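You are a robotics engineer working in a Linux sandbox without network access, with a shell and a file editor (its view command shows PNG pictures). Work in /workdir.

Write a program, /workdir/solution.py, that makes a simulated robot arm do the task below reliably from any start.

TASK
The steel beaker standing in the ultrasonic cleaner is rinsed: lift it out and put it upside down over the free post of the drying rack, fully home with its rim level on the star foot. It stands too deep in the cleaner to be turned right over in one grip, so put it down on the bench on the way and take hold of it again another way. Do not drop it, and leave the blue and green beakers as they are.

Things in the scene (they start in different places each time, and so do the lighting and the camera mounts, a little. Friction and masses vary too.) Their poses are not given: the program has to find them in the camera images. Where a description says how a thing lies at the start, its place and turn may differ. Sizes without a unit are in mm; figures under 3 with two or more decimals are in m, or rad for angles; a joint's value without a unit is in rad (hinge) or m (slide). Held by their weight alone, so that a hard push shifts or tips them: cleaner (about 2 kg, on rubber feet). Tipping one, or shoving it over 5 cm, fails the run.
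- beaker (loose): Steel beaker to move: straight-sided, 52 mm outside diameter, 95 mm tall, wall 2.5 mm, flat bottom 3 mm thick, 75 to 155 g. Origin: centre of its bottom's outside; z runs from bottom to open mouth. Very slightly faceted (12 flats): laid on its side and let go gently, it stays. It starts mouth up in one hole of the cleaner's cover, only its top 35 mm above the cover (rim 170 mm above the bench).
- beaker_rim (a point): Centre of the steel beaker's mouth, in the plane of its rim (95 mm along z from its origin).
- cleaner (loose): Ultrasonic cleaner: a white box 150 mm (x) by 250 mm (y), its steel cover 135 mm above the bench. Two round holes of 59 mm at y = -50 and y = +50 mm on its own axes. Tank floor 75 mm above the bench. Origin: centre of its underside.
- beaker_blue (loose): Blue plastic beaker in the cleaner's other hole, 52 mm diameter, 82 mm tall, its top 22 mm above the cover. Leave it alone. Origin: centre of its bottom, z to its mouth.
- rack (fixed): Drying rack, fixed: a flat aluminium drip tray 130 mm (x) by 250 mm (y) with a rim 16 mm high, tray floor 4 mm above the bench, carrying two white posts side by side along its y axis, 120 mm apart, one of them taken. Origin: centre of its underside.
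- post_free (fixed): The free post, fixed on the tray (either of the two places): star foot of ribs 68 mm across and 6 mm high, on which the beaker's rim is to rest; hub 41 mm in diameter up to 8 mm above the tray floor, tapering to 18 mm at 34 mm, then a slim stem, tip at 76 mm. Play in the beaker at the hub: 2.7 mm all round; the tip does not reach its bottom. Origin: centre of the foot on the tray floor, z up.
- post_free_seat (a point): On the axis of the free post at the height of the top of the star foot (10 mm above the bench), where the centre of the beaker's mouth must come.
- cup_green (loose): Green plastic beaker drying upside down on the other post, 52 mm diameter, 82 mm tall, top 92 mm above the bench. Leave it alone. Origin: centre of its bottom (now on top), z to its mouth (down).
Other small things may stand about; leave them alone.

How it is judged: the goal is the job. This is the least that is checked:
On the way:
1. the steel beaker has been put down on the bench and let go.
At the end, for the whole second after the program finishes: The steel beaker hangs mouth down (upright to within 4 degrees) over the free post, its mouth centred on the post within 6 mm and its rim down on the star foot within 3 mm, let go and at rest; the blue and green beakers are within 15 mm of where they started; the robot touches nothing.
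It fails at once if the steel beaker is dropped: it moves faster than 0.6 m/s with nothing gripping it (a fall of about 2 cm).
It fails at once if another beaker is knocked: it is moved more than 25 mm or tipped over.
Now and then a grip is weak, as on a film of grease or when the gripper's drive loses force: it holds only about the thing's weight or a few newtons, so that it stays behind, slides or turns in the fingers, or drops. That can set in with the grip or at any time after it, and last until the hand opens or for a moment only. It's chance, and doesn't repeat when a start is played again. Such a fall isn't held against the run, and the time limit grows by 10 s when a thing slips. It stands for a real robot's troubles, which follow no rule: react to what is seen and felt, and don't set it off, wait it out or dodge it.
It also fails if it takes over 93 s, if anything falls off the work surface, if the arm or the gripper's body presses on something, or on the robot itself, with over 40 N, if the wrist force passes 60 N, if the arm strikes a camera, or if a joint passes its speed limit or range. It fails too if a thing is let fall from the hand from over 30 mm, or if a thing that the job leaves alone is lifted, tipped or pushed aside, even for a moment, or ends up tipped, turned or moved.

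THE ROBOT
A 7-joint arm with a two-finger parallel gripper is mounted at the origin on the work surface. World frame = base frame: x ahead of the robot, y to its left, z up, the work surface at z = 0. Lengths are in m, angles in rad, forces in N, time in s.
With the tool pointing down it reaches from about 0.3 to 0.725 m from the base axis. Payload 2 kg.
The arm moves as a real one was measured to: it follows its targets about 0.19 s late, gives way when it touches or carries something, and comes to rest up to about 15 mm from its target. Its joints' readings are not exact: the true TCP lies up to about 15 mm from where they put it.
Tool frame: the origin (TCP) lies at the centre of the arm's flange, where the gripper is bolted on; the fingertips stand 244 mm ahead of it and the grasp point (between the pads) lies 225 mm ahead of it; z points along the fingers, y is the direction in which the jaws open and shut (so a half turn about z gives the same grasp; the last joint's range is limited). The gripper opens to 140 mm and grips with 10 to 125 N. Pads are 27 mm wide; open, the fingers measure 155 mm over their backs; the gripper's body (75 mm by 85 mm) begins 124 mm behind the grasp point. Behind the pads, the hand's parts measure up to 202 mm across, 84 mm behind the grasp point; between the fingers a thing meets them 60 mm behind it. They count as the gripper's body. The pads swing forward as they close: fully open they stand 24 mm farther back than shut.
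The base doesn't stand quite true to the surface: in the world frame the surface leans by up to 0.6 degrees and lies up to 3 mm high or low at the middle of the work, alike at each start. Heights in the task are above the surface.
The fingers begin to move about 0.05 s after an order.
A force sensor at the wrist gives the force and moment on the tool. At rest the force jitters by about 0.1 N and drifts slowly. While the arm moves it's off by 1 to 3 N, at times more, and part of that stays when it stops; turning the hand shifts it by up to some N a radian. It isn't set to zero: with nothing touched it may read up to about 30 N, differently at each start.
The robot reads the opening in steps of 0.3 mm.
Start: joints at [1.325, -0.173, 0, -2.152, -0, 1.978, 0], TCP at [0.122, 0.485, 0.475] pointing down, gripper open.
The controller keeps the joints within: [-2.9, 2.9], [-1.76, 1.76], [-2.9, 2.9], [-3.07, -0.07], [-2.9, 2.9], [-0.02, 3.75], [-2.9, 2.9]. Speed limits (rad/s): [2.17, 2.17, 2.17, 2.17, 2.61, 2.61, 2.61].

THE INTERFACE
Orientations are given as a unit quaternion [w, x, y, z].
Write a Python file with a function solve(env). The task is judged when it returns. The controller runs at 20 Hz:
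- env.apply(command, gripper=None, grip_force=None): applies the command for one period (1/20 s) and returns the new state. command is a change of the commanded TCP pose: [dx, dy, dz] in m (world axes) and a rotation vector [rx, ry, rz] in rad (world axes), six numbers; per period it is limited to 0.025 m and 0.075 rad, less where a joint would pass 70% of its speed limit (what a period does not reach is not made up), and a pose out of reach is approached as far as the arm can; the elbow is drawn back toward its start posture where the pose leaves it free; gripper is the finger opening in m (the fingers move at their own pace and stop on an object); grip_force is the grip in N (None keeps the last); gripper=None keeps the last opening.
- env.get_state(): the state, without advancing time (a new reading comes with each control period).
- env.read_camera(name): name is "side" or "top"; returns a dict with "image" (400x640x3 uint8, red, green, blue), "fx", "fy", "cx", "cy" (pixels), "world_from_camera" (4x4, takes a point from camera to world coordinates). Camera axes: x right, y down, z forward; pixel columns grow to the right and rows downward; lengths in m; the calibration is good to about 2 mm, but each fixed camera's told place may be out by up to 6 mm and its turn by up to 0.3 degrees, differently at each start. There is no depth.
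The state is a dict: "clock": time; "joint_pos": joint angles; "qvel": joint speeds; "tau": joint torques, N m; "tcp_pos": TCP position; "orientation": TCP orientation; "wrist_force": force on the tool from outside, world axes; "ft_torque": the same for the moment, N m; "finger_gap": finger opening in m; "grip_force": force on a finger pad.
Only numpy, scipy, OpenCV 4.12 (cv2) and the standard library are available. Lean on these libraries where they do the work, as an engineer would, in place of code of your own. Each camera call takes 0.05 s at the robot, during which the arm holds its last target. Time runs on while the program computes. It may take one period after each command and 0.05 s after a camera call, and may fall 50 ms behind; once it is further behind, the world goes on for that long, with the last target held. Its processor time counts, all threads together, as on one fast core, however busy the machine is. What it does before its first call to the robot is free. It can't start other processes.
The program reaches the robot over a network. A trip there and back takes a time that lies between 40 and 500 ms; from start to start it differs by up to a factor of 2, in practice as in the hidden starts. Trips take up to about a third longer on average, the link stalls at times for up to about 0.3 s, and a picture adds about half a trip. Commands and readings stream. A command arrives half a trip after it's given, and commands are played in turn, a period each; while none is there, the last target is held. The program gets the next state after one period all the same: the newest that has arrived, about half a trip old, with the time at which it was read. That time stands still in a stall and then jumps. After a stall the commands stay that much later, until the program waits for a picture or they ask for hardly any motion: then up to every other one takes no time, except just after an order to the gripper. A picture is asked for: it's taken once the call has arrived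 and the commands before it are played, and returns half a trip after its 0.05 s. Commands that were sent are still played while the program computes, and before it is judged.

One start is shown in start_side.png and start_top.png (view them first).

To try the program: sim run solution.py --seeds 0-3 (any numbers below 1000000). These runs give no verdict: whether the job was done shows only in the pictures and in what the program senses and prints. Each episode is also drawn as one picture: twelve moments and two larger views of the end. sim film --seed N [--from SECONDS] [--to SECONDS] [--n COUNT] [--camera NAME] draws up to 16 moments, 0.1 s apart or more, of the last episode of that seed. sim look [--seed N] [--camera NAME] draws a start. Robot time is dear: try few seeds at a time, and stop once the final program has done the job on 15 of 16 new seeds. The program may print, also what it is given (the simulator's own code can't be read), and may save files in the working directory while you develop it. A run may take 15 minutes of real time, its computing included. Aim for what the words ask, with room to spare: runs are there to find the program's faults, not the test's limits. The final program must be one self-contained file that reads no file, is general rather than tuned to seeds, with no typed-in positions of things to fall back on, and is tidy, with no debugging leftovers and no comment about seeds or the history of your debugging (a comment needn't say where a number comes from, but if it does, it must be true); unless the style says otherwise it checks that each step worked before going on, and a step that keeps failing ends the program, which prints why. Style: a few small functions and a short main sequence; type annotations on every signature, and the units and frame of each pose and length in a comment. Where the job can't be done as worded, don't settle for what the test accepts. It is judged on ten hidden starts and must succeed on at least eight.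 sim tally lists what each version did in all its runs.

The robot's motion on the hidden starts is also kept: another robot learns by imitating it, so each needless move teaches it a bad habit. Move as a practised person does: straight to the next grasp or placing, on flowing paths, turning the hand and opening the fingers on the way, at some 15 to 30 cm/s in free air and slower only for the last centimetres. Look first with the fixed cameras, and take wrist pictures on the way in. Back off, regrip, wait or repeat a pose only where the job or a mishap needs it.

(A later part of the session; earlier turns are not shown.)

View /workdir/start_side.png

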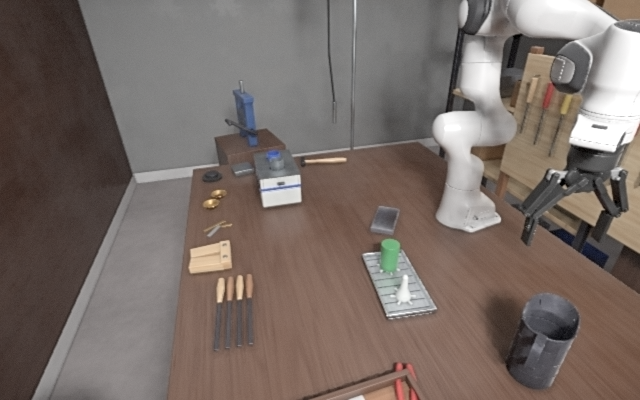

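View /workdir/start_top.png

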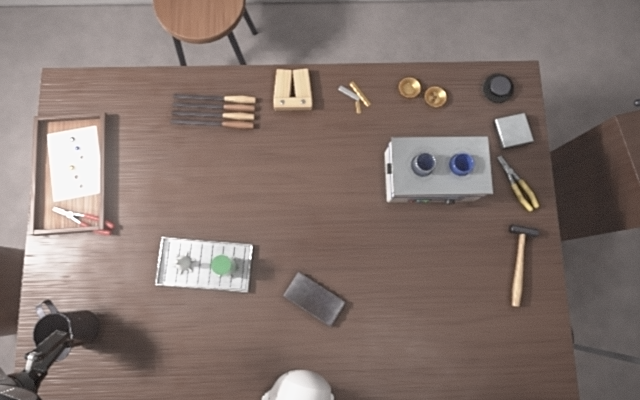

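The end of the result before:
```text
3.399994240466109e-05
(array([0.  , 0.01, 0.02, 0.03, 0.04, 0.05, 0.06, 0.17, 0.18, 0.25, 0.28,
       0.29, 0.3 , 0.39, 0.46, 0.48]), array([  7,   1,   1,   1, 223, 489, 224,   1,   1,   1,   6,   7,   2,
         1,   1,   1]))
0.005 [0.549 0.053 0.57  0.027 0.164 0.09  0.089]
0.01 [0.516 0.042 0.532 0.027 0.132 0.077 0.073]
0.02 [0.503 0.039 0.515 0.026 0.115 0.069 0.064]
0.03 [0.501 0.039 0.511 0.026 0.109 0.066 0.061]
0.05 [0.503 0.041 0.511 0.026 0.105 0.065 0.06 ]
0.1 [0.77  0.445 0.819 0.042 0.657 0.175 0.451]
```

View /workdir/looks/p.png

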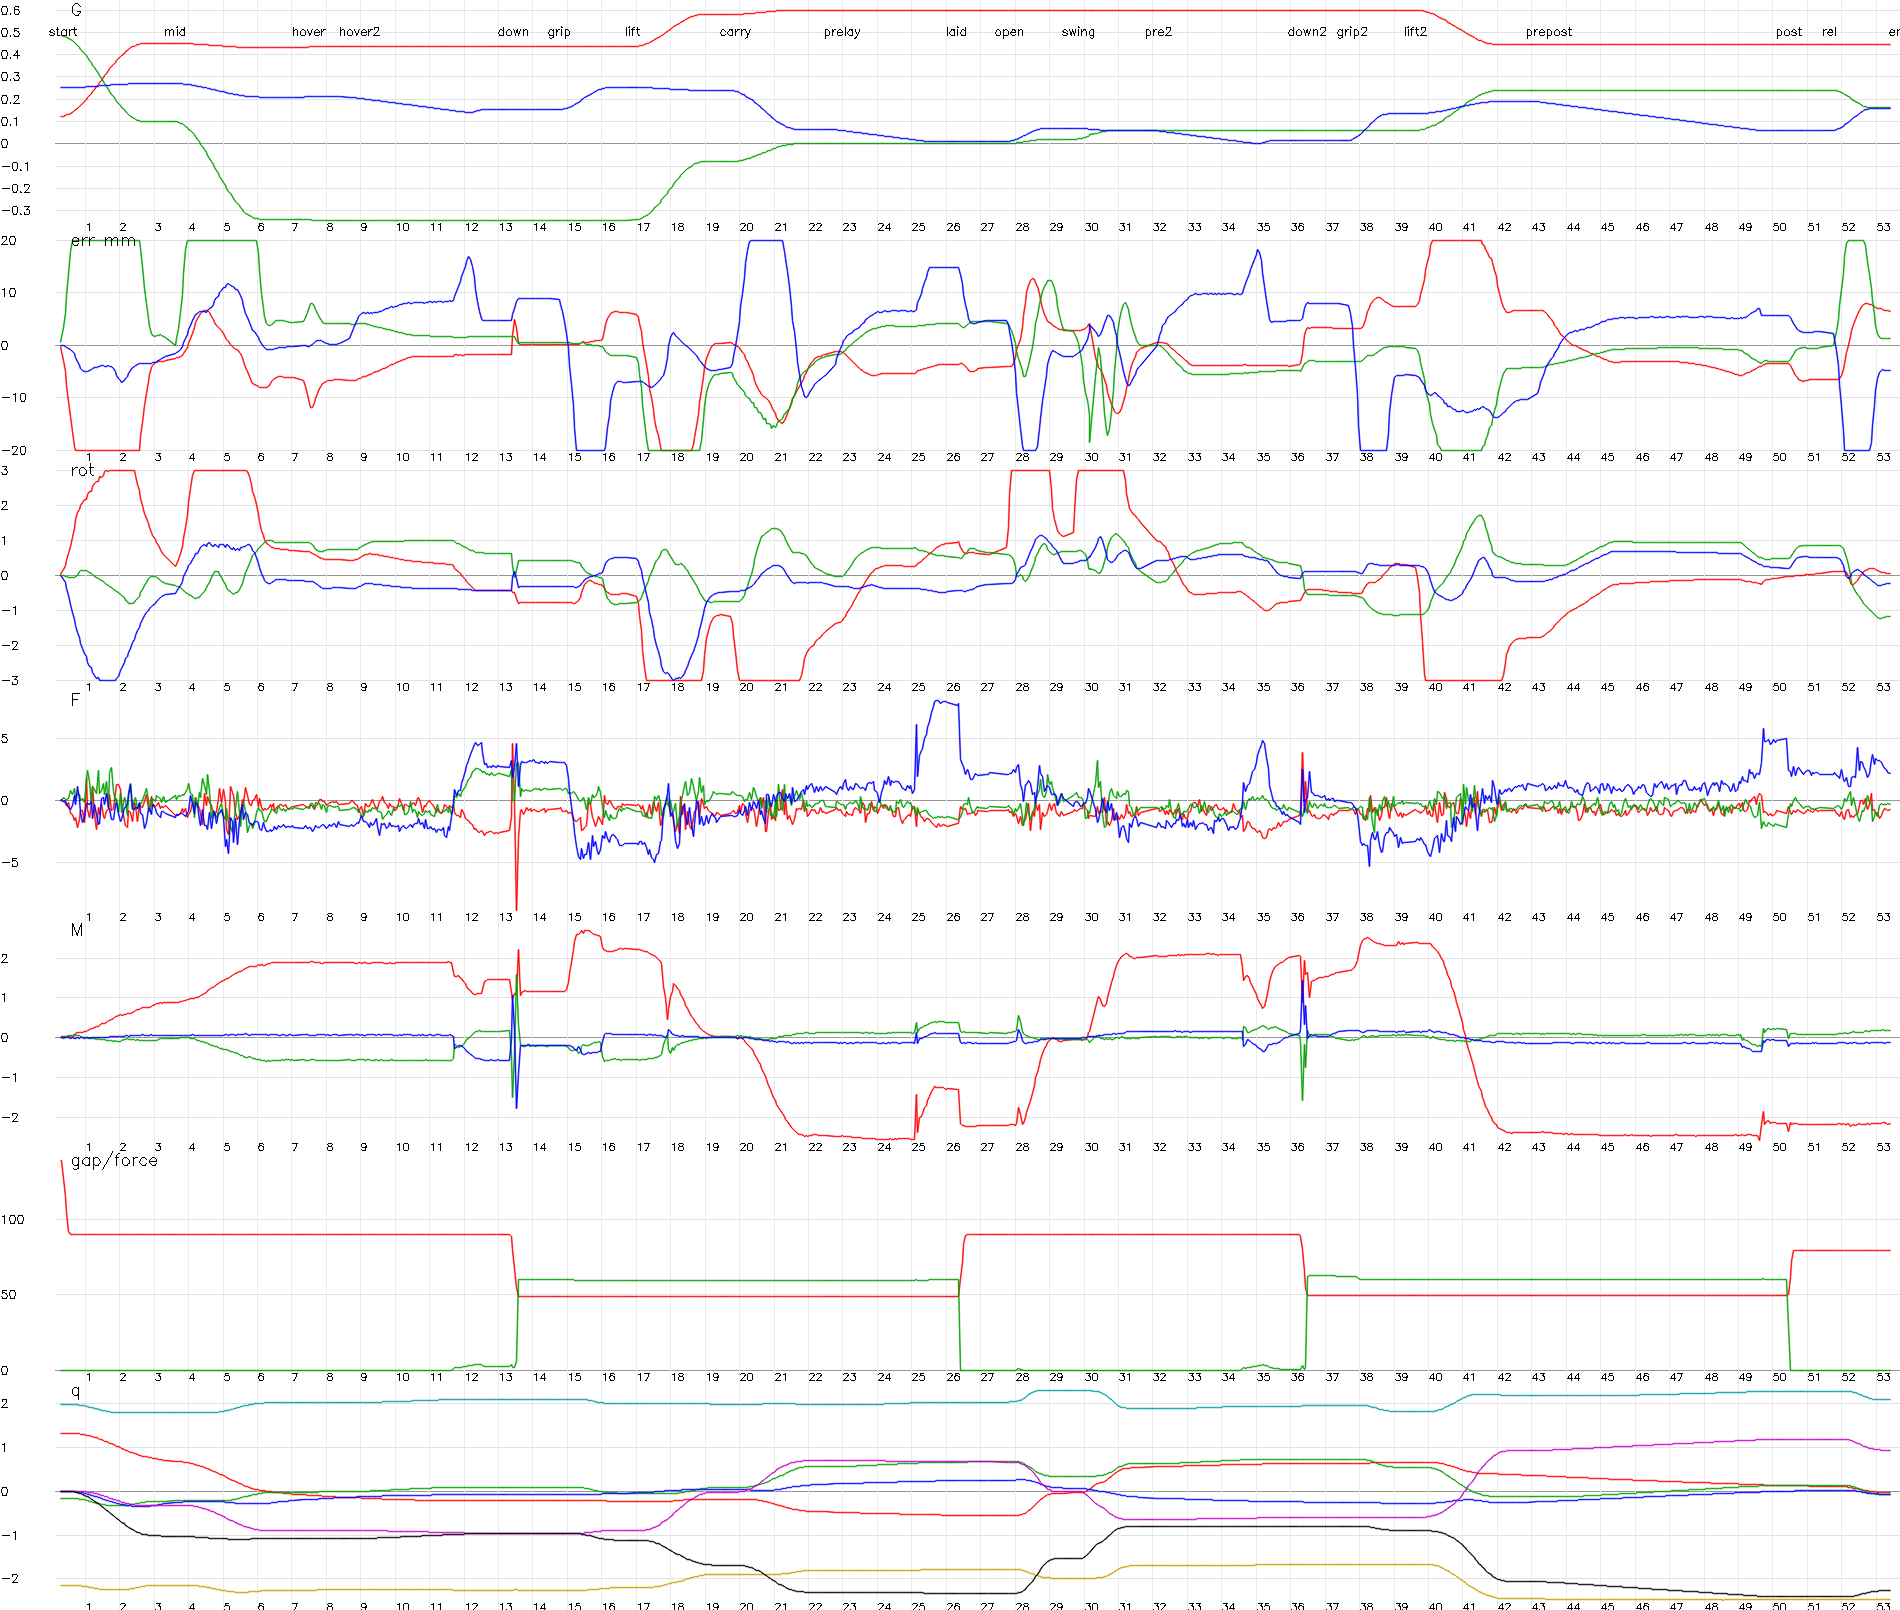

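```bash
cd /workdir; python -c "import scipy,numpy;print(scipy.__version__,numpy.__version__)"; cat > dev/a_head.py <<'E'
"""Take the steel beaker out of the cleaner and hang it upside down on the rack's free post.

The hand grips the beaker leaning 45 degrees, turns it a quarter turn and lays it on the bench,
then swings over to its other end, grips again and gives it the second quarter turn.

Lengths are in m, angles in rad, forces in N, times in s. Frames:
  world  the base frame as the top camera sees it, with the bench at z = 0;
  hand   origin at the grasp point, z along the fingers, y along the jaws' travel.
Positions and directions are in the world frame unless a comment says otherwise.
"""
from dataclasses import dataclass
from typing import Any, Callable

import cv2
import numpy as np
from numpy import ndarray as Array
from scipy.ndimage import convolve1d
from scipy.optimize import differential_evolution
from scipy.spatial.transform import Rotation, Slerp

UP = np.array([0.0, 0.0, 1.0])
JAW_AXIS = np.array([0.0, 1.0, 0.0])      # hand frame
FINGER_AXIS = np.array([0.0, 0.0, 1.0])   # hand frame

# The things: sizes in m; *_Z are heights above the bench in m.
RADIUS, BORE, LENGTH = 0.026, 0.0235, 0.095
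COVER_SIZE, COVER_Z, TANK_Z, HOLE_SPACING, BLUE_Z = (0.250, 0.150), 0.135, 0.075, 0.100, 0.157
TRAY_SIZE, TRAY_Z, POST_SPACING = (0.250, 0.130), 0.016, 0.120
SEAT_Z, TIP_Z, GREEN_Z = 0.010, 0.080, 0.092
CLUTTER_Z = 0.05                          # assumed for anything else on the bench

# The arm: modified Denavit-Hartenberg rows (a in m, d in m, alpha in quarter turns); joints in rad.
LINKS = [(0, 0.333, 0), (0, 0, -1), (0, 0.316, 1), (0.0825, 0, 1), (-0.0825, 0.384, -1),
         (0, 0, 1), (0.088, 0.107, 1)]
JOINT_MIN = np.array([-2.9, -1.76, -2.9, -3.07, -2.9, -0.02, -2.9])
JOINT_MAX = np.array([2.9, 1.76, 2.9, -0.07, 2.9, 3.75, 2.9])
HAND_LENGTH = 0.225                       # m from the flange to the grasp point
PERIOD, LAG = 0.05, 5                     # s; periods by which the readings trail the commands

LEAN = np.pi / 4                          # of the hand from the vertical when it grips
MAX_LEAN = np.radians(60)
OPEN_GAP, EMPTY_GAP = 0.09, 0.04          # m between the pads; under EMPTY_GAP nothing is held
GRIP_FORCE = 60.0
FAST, CAREFUL, SLOW = 0.28, 0.10, 0.03    # m/s in free air, beside things, feeling for contact
TURN_RATE = 1.0                           # rad/s
MAX_GRIPS = 7


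class Mishap(Exception):
    """A step did not work; the message says how."""


@dataclass
class Pose:
    """The hand frame in the world, or a stack of such poses."""
    pos: Array      # grasp point, m
    rot: Rotation

    def __getitem__(self, index: Any) -> "Pose":
        return Pose(self.pos[index], self.rot[index])

    def raised(self, height: float) -> "Pose":
        """The same pose `height` m higher."""
        return Pose(self.pos + height * UP, self.rot)


@dataclass
class Beaker:
    """A beaker's pose, or a stack of them; one named `held` is in the hand frame."""
    centre: Array   # halfway along its axis, m
    axis: Array     # unit vector from bottom to mouth

    def in_hand(self, hand: Pose) -> "Beaker":
        back = hand.rot.inv()
        return Beaker(back.apply(self.centre - hand.pos), back.apply(self.axis))

    def in_world(self, hand: Pose) -> "Beaker":
        return Beaker(hand.pos + hand.rot.apply(self.centre), hand.rot.apply(self.axis))


# ---------------------------------------------------------------- geometry

def unit(vectors: Array) -> Array:
    return vectors / (np.linalg.norm(vectors, axis=-1, keepdims=True) + 1e-12)


def heading(yaw: Array | float) -> Array:
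    """Level unit vectors at `yaw` rad from the x axis."""
    return np.stack([np.cos(yaw), np.sin(yaw), np.zeros_like(yaw)], axis=-1)


def at_height(points: Array, z: Array | float) -> Array:
    """The points (m) with their x and y kept and their height set to `z` m."""
    return np.stack(np.broadcast_arrays(points[..., 0], points[..., 1], z), axis=-1)


def combinations(*values: Any) -> list[Array]:
    """Every combination of the given values, as one flat array for each."""
    return [grid.ravel() for grid in np.meshgrid(*values, indexing="ij")]


def circle(centre: Array, radius: float) -> list[Array]:
    """Outline of level circles. An outline is a list of polylines, each (poses, points, 3) in m."""
    return [centre[:, None] + radius * heading(np.linspace(0, 2 * np.pi, 25))]


def rectangle(centre: Array, along: Array, size: tuple[float, float]) -> list[Array]:
    """Outline of level rectangles of `size` m, the first side in the direction `along`."""
    u, v = along[:, None] * size[0] / 2, np.cross(UP, along)[:, None] * size[1] / 2
    steps = np.linspace(-1, 1, 13)[:, None]
    return [centre[:, None] + out + steps * run for out, run in ((u, v), (v, -u), (-u, -v), (-v, u))]


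def cylinder(beaker: Beaker, eye: Array, length: float = LENGTH) -> list[Array]:
    """Outline of beakers `length` m long seen from `eye` (m): flanks, near end, half the far end."""
    centre, axis = beaker.centre[:, None], beaker.axis[:, None]
    axis = np.where(np.sum(axis * (eye - centre), axis=-1, keepdims=True) < 0, -axis, axis)
    side = RADIUS * unit(np.cross(axis, eye - centre))
    angles, steps = np.linspace(0, 2 * np.pi, 17)[:, None], np.linspace(-1, 1, 9)[:, None]
    ring, half = np.cos(angles) * side + np.sin(angles) * np.cross(side, axis), axis * length / 2
    return [centre + side + steps * half, centre - side + steps * half,
            centre + half + ring, centre - half + ring[:, :9]]


# ---------------------------------------------------------------- the robot's shape

def link_frames(joints: Array) -> Array:
    """World-from-link transforms (postures, 7, 4, 4), in m, for joints (postures, 7) in rad."""
    frame, frames = np.eye(4), []
    for (a, d, quarters), cos, sin in zip(LINKS, np.cos(joints.T), np.sin(joints.T)):
        ca, sa = 1 - abs(quarters), quarters
        turn = np.tile(np.eye(4), (len(joints), 1, 1))
        turn[:, 0, 0], turn[:, 0, 1], turn[:, 1, 0], turn[:, 1, 1] = cos, -sin, sin, cos
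        link = np.array([[1, 0, 0, a], [0, ca, -sa, -d * sa], [0, sa, ca, d * ca], [0, 0, 0, 1]])
        frame = frame @ link @ turn
        frames.append(frame)
    return np.stack(frames, axis=1)


def reach(joints: Array, goals: Pose) -> tuple[Array, Array]:
    """The postures (rad) that the goals lead to from `joints`, and which are well within range."""
    joints = np.broadcast_to(joints, (len(goals.pos), 7))
    flange = goals.pos - HAND_LENGTH * goals.rot.apply(FINGER_AXIS)
    for steps_left in (8, 7, 6, 5, 4, 3, 2, 1, 1, 1, 1):
        frames = link_frames(joints)
        axes, origins = frames[:, :, :3, 2], frames[:, :, :3, 3]
        turn = goals.rot * Rotation.from_matrix(frames[:, -1, :3, :3]).inv()
        error = np.hstack([flange - origins[:, -1], turn.as_rotvec()])
        columns = np.concatenate([np.cross(axes, origins[:, -1:] - origins), axes], axis=2)
        jacobian = columns.transpose(0, 2, 1)
        elbow_pull = (-0.15 * joints * (np.arange(7) == 2))[..., None]
        wanted = error[..., None] / steps_left - jacobian @ elbow_pull
        step = elbow_pull + columns @ np.linalg.solve(jacobian @ columns + 1e-3 * np.eye(6), wanted)
        joints = joints + step[..., 0]
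    margin = np.minimum(joints - JOINT_MIN, JOINT_MAX - joints).min(axis=1)
    elbow_bent = joints[:, 3] < -0.9
    return joints, (np.linalg.norm(error, axis=1) < 0.005) & (margin > 0.2) & elbow_bent


def arm_spheres(joints: Array) -> tuple[Array, Array]:
    """Centres (postures, spheres, 3) and radii, in m, of spheres over the arm and the hand's body."""
    # Rows: link, centre in that link's frame (m), radius (m).
    table = np.array([
        (2, 0, 0, -0.2, 0.08), (2, 0, 0, -0.1, 0.08), (3, 0, 0, 0.04, 0.09), (3, 0, 0, -0.04, 0.09),
        (4, 0, 0, -0.3, 0.075), (4, 0, 0.02, -0.22, 0.07), (4, 0, 0.06, -0.15, 0.055),
        (4, 0, 0.08, -0.08, 0.05), (4, 0, 0.07, 0, 0.06), (4, 0, 0, 0, 0.06),
        (6, 0, 0, -0.14, 0.055), (6, 0, 0, -0.08, 0.055), (6, 0.04, 0.04, -0.025, 0.04),
        (6, 0, 0, -0.02, 0.05), (6, 0, 0, 0.03, 0.045), (6, 0, 0, 0.07, 0.048)])
    frames = link_frames(joints)[:, table[:, 0].astype(int)]
    centres = np.einsum("psij,sj->psi", frames[..., :3, :3], table[:, 1:4]) + frames[..., :3, 3]
    return centres, table[:, 4]


def finger_links(gap: float) -> list[tuple[Array, Array, float, float]]:
    """One finger, pad first, as bars (from, to, thickness, width): (y, z) in the hand frame, m."""
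    swing = np.arcsin((gap / 2 - 0.0049) / 0.1)
    along, out = np.array([np.sin(swing), np.cos(swing)]), np.array([np.cos(swing), -np.sin(swing)])
    root, beside = np.array([0.0127, -0.152]), np.array([0.0179, -0.0065])
    joint, knuckle = root + 0.1 * along, root + beside + 0.018 * along + 0.026 * out
    tip = np.array([gap / 2 + 0.00375, joint[1] + 0.071])
    return [(tip - (0, 0.065), tip, 0.0075, 0.027), (root, joint, 0.011, 0.035),
            (joint, joint + beside, 0.011, 0.018), (joint, joint + (0, 0.03), 0.011, 0.018),
            (knuckle, joint + beside, 0.012, 0.027)]


def finger_boxes(gap: float) -> Array:
    """Corners (boxes, 8, 3) of the links of both fingers, hand frame, m."""
    boxes = []
    for start, end, thickness, width in finger_links(gap):
        normal = unit(end - start)[::-1] * (1, -1) * thickness / 2
        boxes.append([(x * width / 2, *(point + n * normal))
                      for point in (start, end) for n in (-1, 1) for x in (-1, 1)])
    return np.concatenate([boxes, np.array(boxes) * (1, -1, 1)])


def lowest_tip(rot: Rotation, gap: float) -> Array:
    """Vector (m) from the grasp point to midway between the fingertips' lower corners."""
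    across = rot.apply([1.0, 0.0, 0.0])
    _, tip, _, width = finger_links(gap)[0]
    return tip[1] * rot.apply(FINGER_AXIS) - width / 2 * np.sign(across[..., 2:].round(1)) * across


E
cat > dev/b_see.py <<'E'
# ---------------------------------------------------------------- seeing

class View:
    """One picture with its calibration. `shift` (m) corrects the camera's told place."""

    def __init__(self, shot: dict[str, Any], shift: Array | float = 0.0) -> None:
        self.image = shot["image"].astype(np.float32)
        self.focal, self.middle = np.array([[shot["fx"], shot["fy"]], [shot["cx"], shot["cy"]]])
        self.axes, self.eye = shot["world_from_camera"][:3, :3], shot["world_from_camera"][:3, 3] + shift
        # Log brightness and redness: exposure drops out, and steel stands out from wood in shadow.
        mix = np.array([[1 / 3, 1 / 3, 1 / 3], [2.5, -1.25, -1.25]])
        self.tones = cv2.GaussianBlur(cv2.transform(cv2.log(self.image + 12), mix), None, 0.7)
        self.slopes = cv2.merge([cv2.Sobel(self.tones, -1, dx, 1 - dx, scale=1 / 8) for dx in (1, 0)])

    def project(self, points: Array) -> Array:
        """Pixels (column, row) of world points (m)."""
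        local = (points - self.eye) @ self.axes
        return local[..., :2] / local[..., 2:] * self.focal + self.middle

    def locate(self, pixels: Array, z: float) -> Array:
        """World points (m) seen at the pixels, given their height `z` m."""
        rays = at_height((pixels - self.middle) / self.focal, 1.0) @ self.axes.T
        return self.eye + rays * (z - self.eye[2]) / rays[..., 2:]

    def arm_mask(self, joints: Array) -> Array:
        """Which pixels the arm covers in the posture `joints` (rad)."""
        mask = np.zeros(self.image.shape[:2], np.uint8)
        centres, radii = arm_spheres(joints[None])
        sizes = radii * self.focal[0] / ((centres[0] - self.eye) @ self.axes[:, 2])
        for pixel, size in zip(self.project(centres[0]), sizes):
            cv2.circle(mask, pixel.round().astype(int), int(size) + 2, 1, -1)
        return mask > 0

    def match(self, outline: list[Array]) -> Array:
        """How well each pose's outline lies on edges of the picture, from 0 to 1."""
        lines = [self.project(line).astype(np.float32) for line in outline]
        middles = np.hstack([(line[:, 1:] + line[:, :-1]) / 2 for line in lines])
        runs = np.hstack([np.diff(line, axis=1) for line in lines])
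        lengths = np.hypot(runs[..., 0], runs[..., 1]) + 1e-6
        du, dv = runs[..., 0] / lengths, runs[..., 1] / lengths
        light_u, red_u, light_v, red_v = cv2.split(cv2.remap(self.slopes, middles, None, cv2.INTER_LINEAR))
        across = np.hypot(light_u * dv - light_v * du, red_u * dv - red_v * du)
        along = np.hypot(light_u * du + light_v * dv, red_u * du + red_v * dv)
        edge = np.maximum(across - along, 0)
        return np.average(edge / (edge + 0.1), weights=lengths, axis=1)


def best_fit(score: Callable[[Array], Array], spread: list[float], tries: int) -> tuple[Array, float]:
    """The parameters within +-`spread` that score highest, and that score."""
    rng = np.random.default_rng(0)
    samples = rng.uniform(-1, 1, (tries, len(spread))) * spread
    result = differential_evolution(
        lambda columns: -score(columns.T), [(-s, s) for s in spread], maxiter=25, tol=1e-3,
        init=samples[np.argsort(-score(samples))[:30]], mutation=(0.4, 0.8), recombination=0.9,
        vectorized=True, updating="deferred", polish=False, rng=rng)
    return result.x, -float(result.fun)


def colour_spot(top: View, channel: int, z: float) -> Array:
    """The point (m) at height `z` m where one colour channel most outweighs the other two."""
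    others = np.maximum(top.image[..., channel - 1], top.image[..., channel - 2])
    excess = cv2.blur(top.image[..., channel] - others, (21, 21))
    return top.locate(np.array(cv2.minMaxLoc(excess)[3]), z)


def find_pair(top: View, rough: Array, outline: Callable[[Array, Array], list[Array]],
              name: str) -> tuple[Array, Array]:
    """Fit a thing with two places for beakers: the coloured one's place (m), the way to the other."""
    def score(p: Array) -> Array:
        return top.match(outline(rough + at_height(p, 0.0), heading(p[:, 2] + rough_yaw)))

    rough_yaw = 0.0
    rough_yaw = best_fit(score, [0.01, 0.01, 3.3], 2000)[0][2]
    best, quality = best_fit(score, [0.012, 0.012, 0.1], 300)
    if quality < 0.3:
        raise Mishap(f"the {name} is not to be seen")
    return rough + at_height(best, 0.0), heading(best[2] + rough_yaw)


def cleaner_outline(blue: Array, along: Array) -> list[Array]:
    """The cover and both mouths, from the blue beaker's rim (m) and the way to the steel one."""
    return (rectangle(at_height(blue + along * HOLE_SPACING / 2, COVER_Z), along, COVER_SIZE)
            + circle(blue, RADIUS) + circle(at_height(blue + along * HOLE_SPACING, TANK_Z + LENGTH), BORE))


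def rack_outline(green: Array, along: Array) -> list[Array]:
    """The tray and the green beaker's top, from that top (m) and the way to the free post."""
    return (rectangle(at_height(green + along * POST_SPACING / 2, TRAY_Z), along, TRAY_SIZE)
            + circle(green, RADIUS))


E
cat dev/a_head.py dev/b_see.py > dev/s.py
cat > dev/viz.py <<'E'
import numpy as np,cv2
def crop(v,P,lines=(),size=(130,100),k=4,txt='',lines2=()):
    u=v.project(P).round().astype(int);w,h=size;x0,y0=u[0]-w//2,u[1]-h//2
    im=cv2.warpAffine(v.image,np.float32([[1,0,-x0],[0,1,-y0]]),size)[...,::-1]
    im=np.ascontiguousarray(cv2.resize(im,None,fx=k,fy=k,interpolation=cv2.INTER_CUBIC).clip(0,255).astype(np.uint8))
    for ls,col in((lines2,(0,255,0)),(lines,(0,0,255))):
      for l in ls:
        p=l if l.shape[-1]==2 else v.project(l.reshape(-1,3))
        cv2.polylines(im,[(((p-[x0,y0]+.5)*k-.5)*16).astype(np.int32)],False,col,1,cv2.LINE_AA,4)
    cv2.putText(im,txt,(3,14),0,.45,(0,255,255),1);return im
def sheet(o,n,path):
    o=o+[o[0]*0]*(-len(o)%n);cv2.imwrite(path,np.vstack([np.hstack(o[i:i+n]) for i in range(0,len(o),n)]))
E
cat > dev/t1.py <<'E'
from s import *;from viz import *;import pickle,time
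d=pickle.load(open('data/start0.pkl','rb'));o=[]
for sd in range(24):
    t=time.process_time();top=View({**d['top'],'image':cv2.imread(f'looks/top_{sd}.png')[...,::-1]})
    for ch,z,f in((2,BLUE_Z,cleaner_outline),(1,GREEN_Z,rack_outline)):
        r=colour_spot(top,ch,z);p,a=find_pair(top,r,f,'');L=f(p[None],a[None])
        o.append(crop(top,p+a*.05-[0,0,.03],L,(128,100),2.5,f'{sd} {top.match(L)[0]:.2f} {((p-r)*1e3)[:2].round()}'))
print(time.process_time()-t)
sheet(o,6,'looks/z.png')
log,shots=pickle.load(open('data/p1.pkl','rb'));o=[]
for n,dd,s in shots:
  for c in('top','side'):
    if (n,c) not in[('hover','top'),('down','top'),('open','top'),('pre2','top'),('swing','side'),('end','side')]:continue
    v=View(dd[c]);R=Rotation.from_quat(s['orientation'],scalar_first=True);g=s['tcp_pos']+R.apply([0,0,.225])
    L=[cv2.convexHull(v.project(g+R.apply(b)).astype(np.float32))[:,0] for b in finger_boxes(s['finger_gap'])]
    o.append(crop(v,g+R.apply([0,0,-.05]),[np.r_[l,l[:1]] for l in L],(90,90),7,n))
sheet(o,3,'looks/z2.png')
E
python dev/t1.py
```

View /workdir/looks/z.png

View /workdir/looks/z2.png

```text
1.16.1 2.3.5
0.10105977999999993
```

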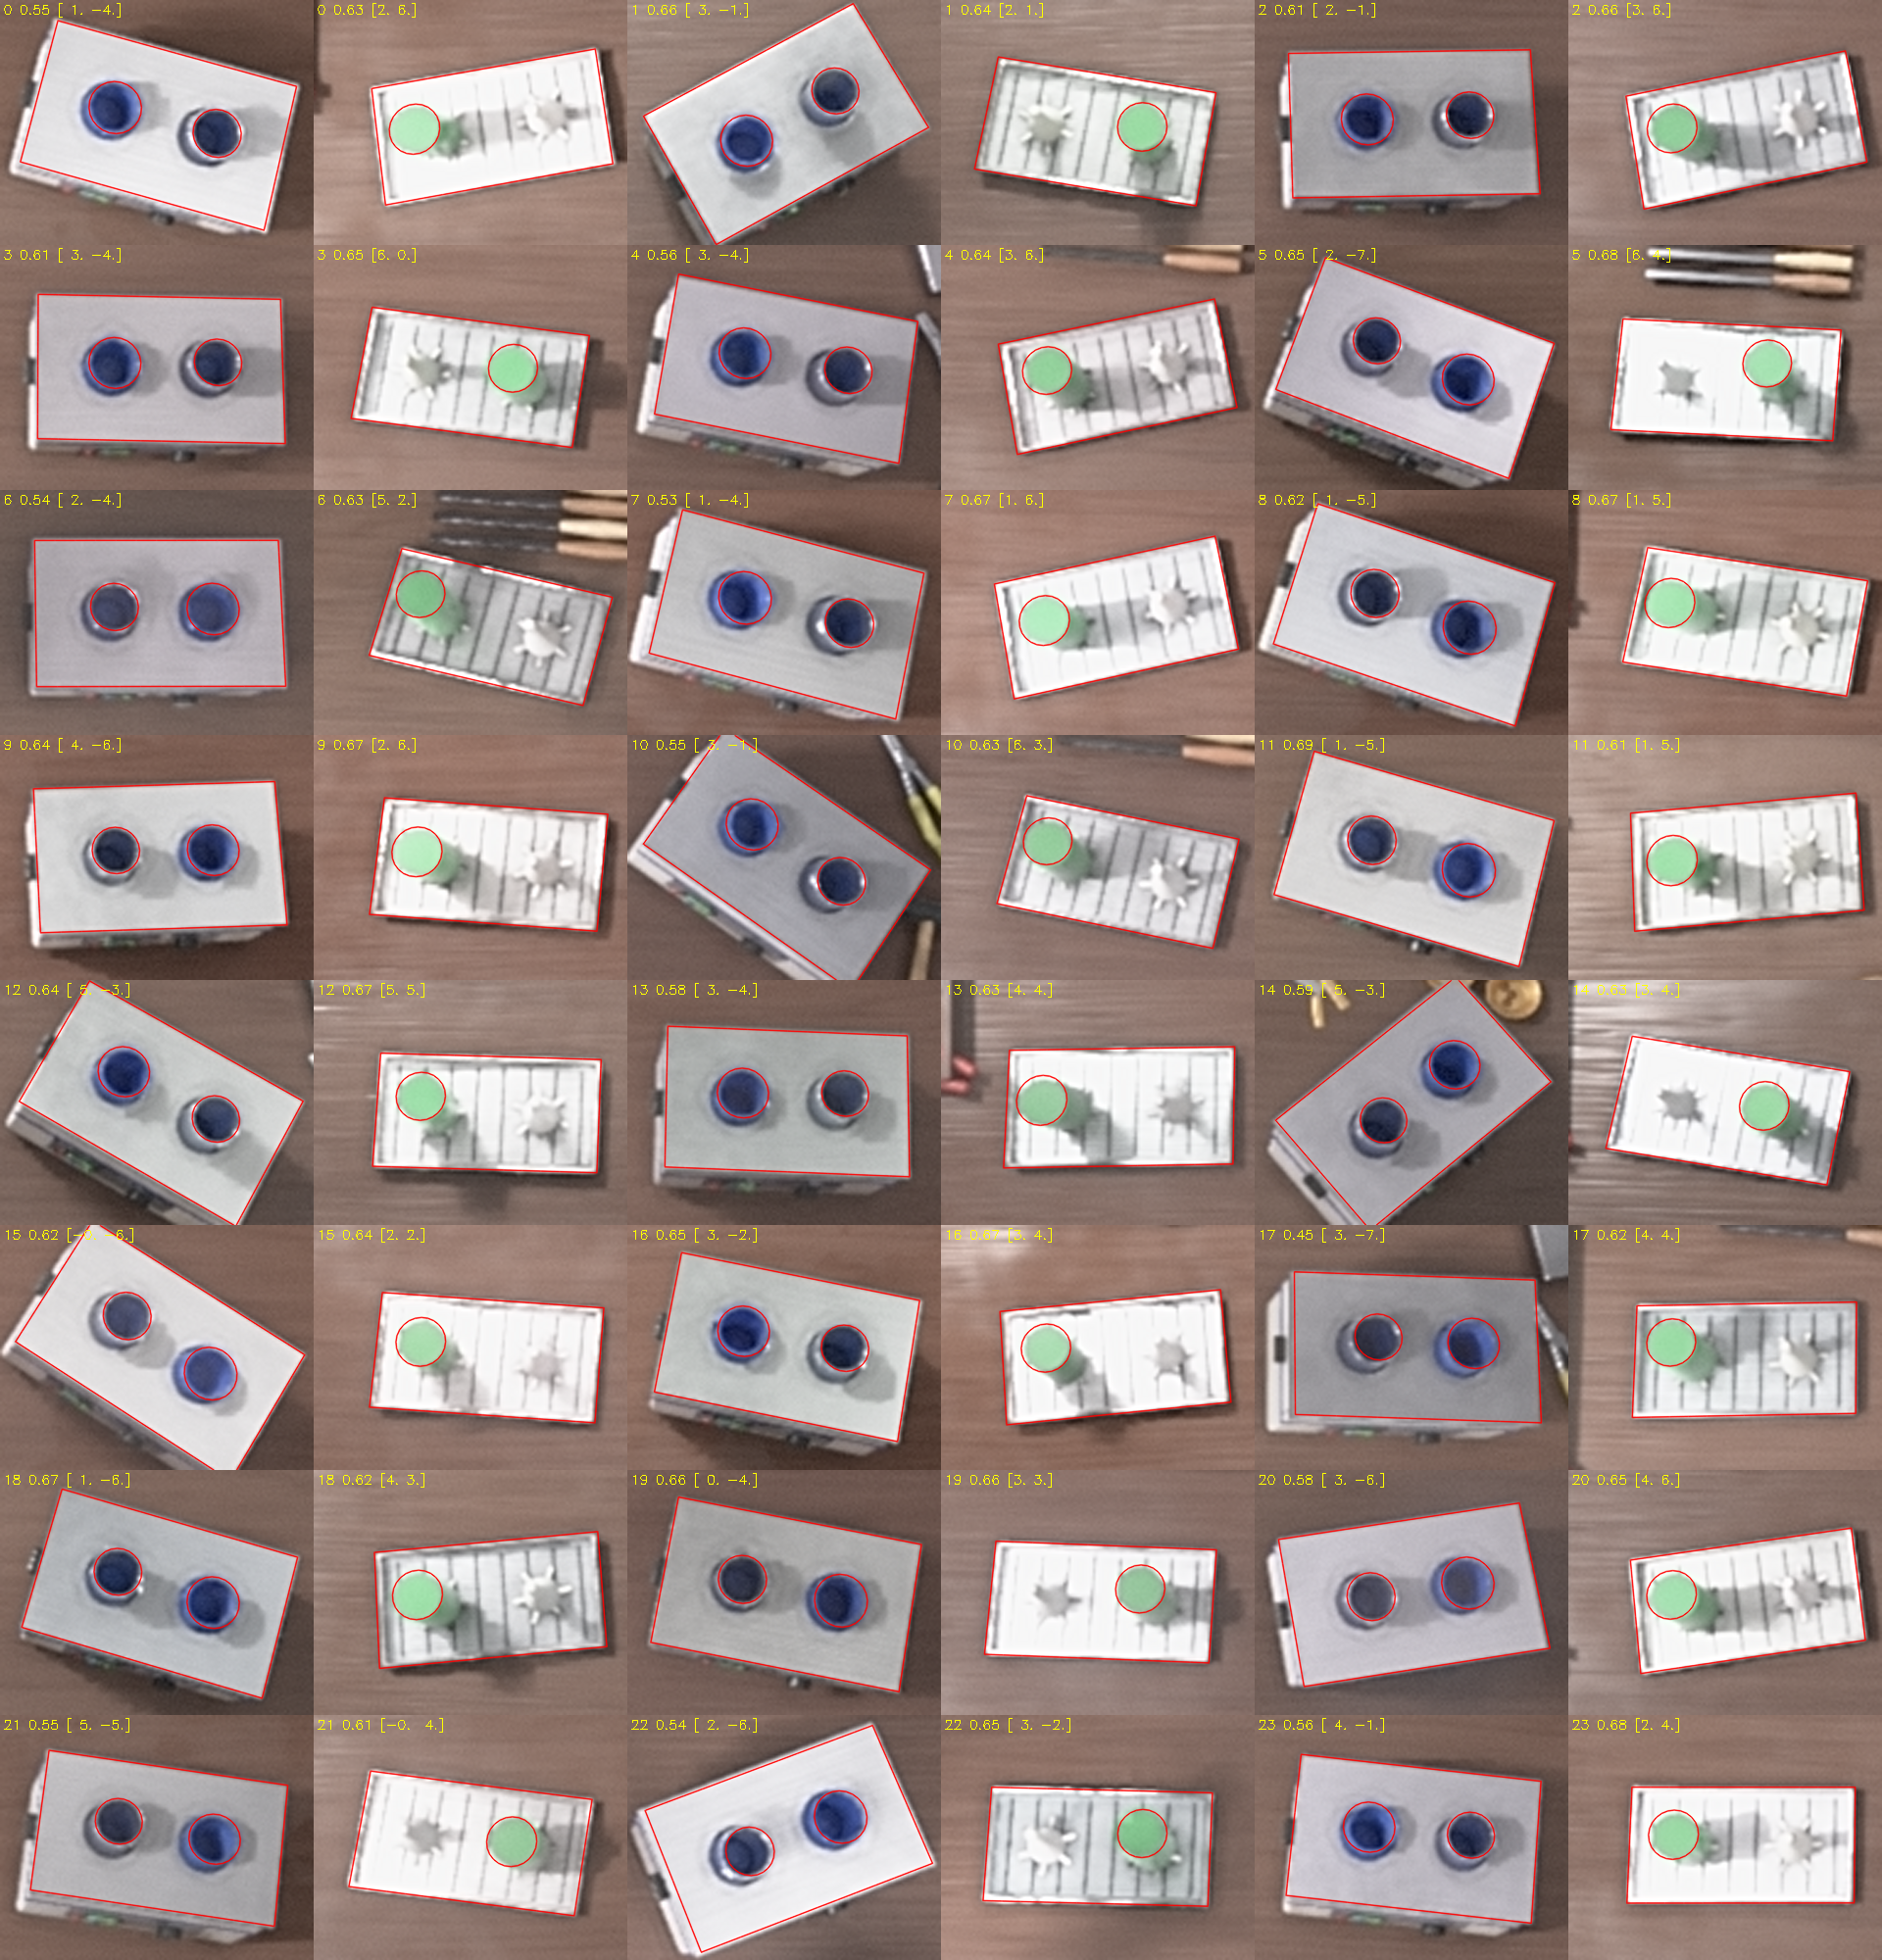

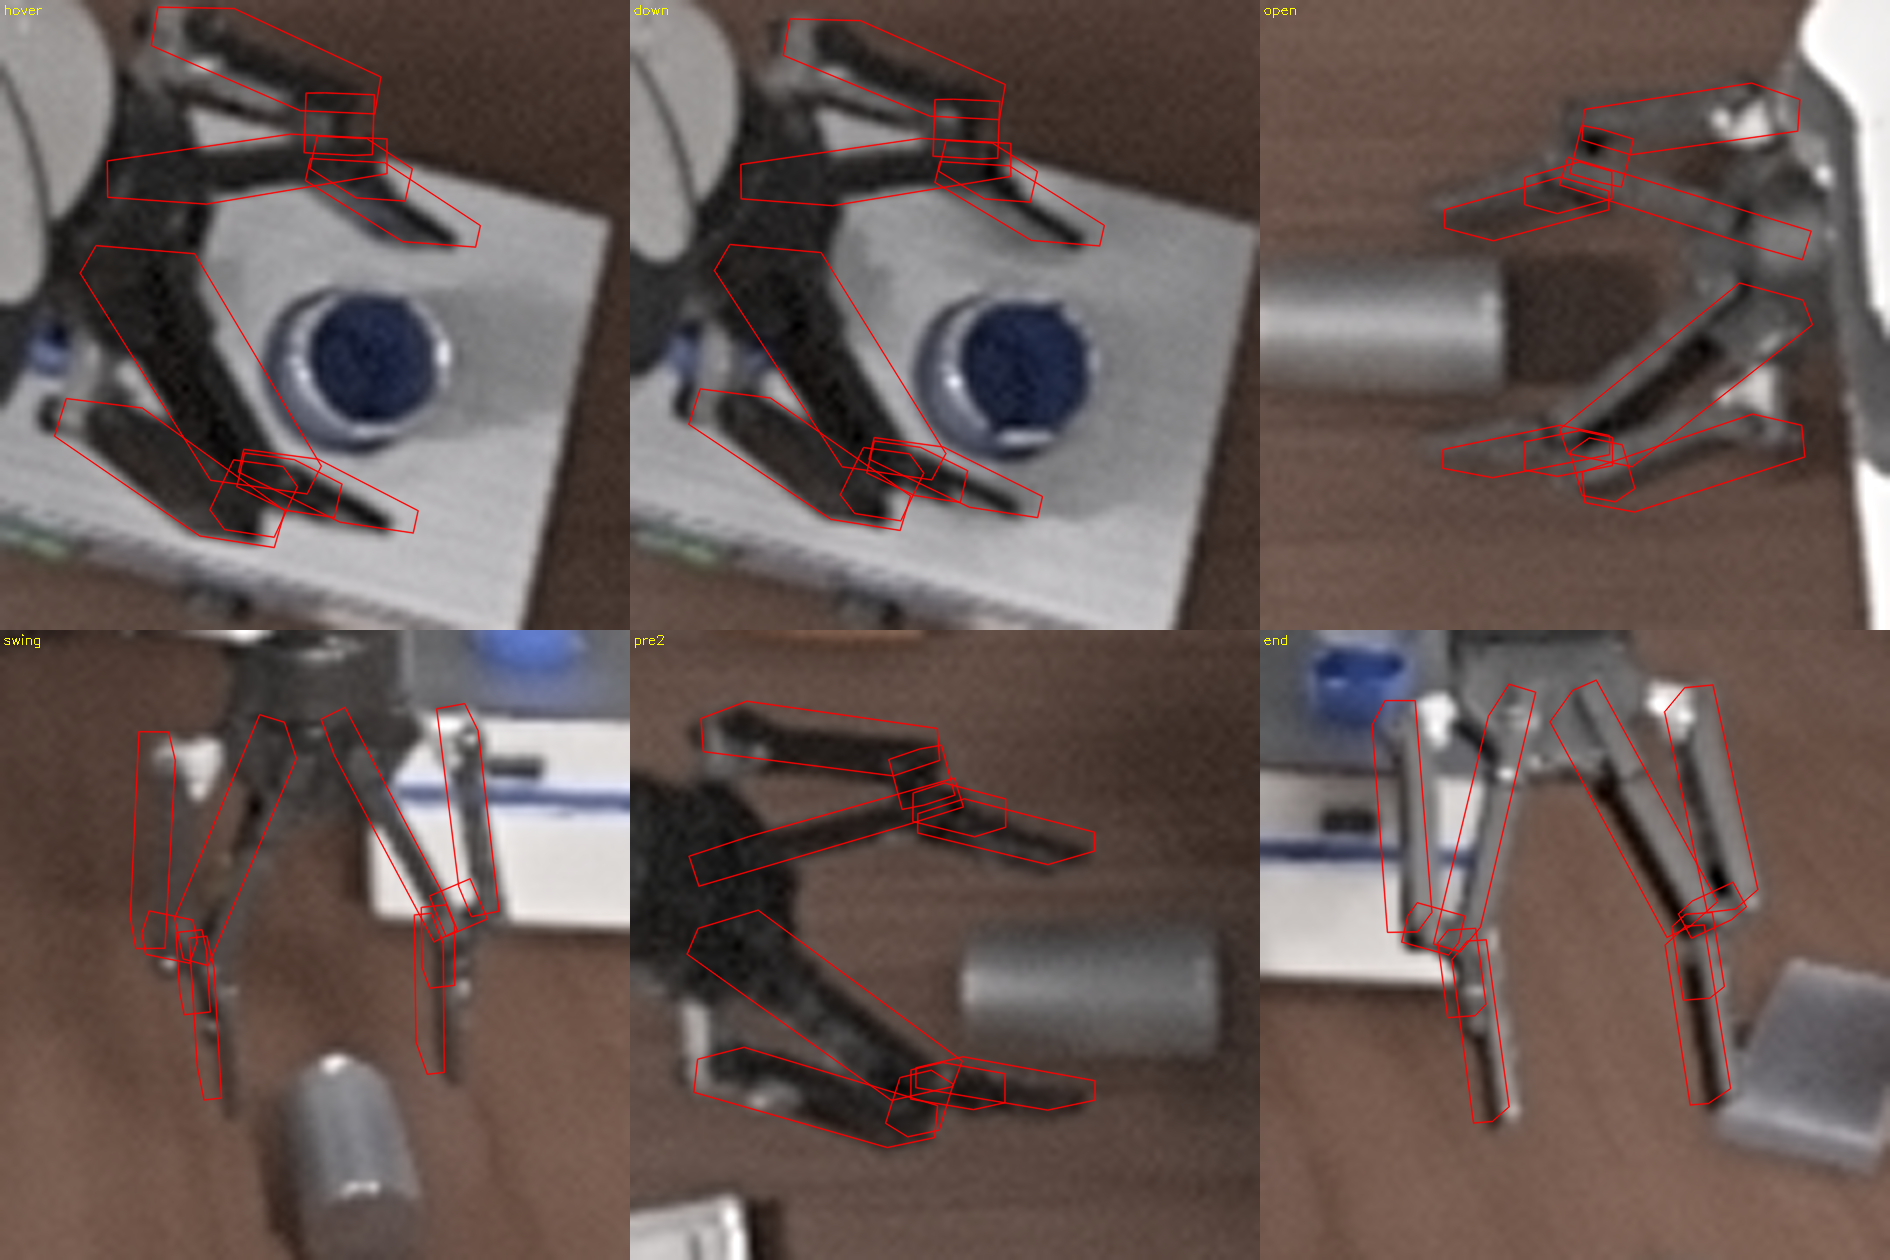

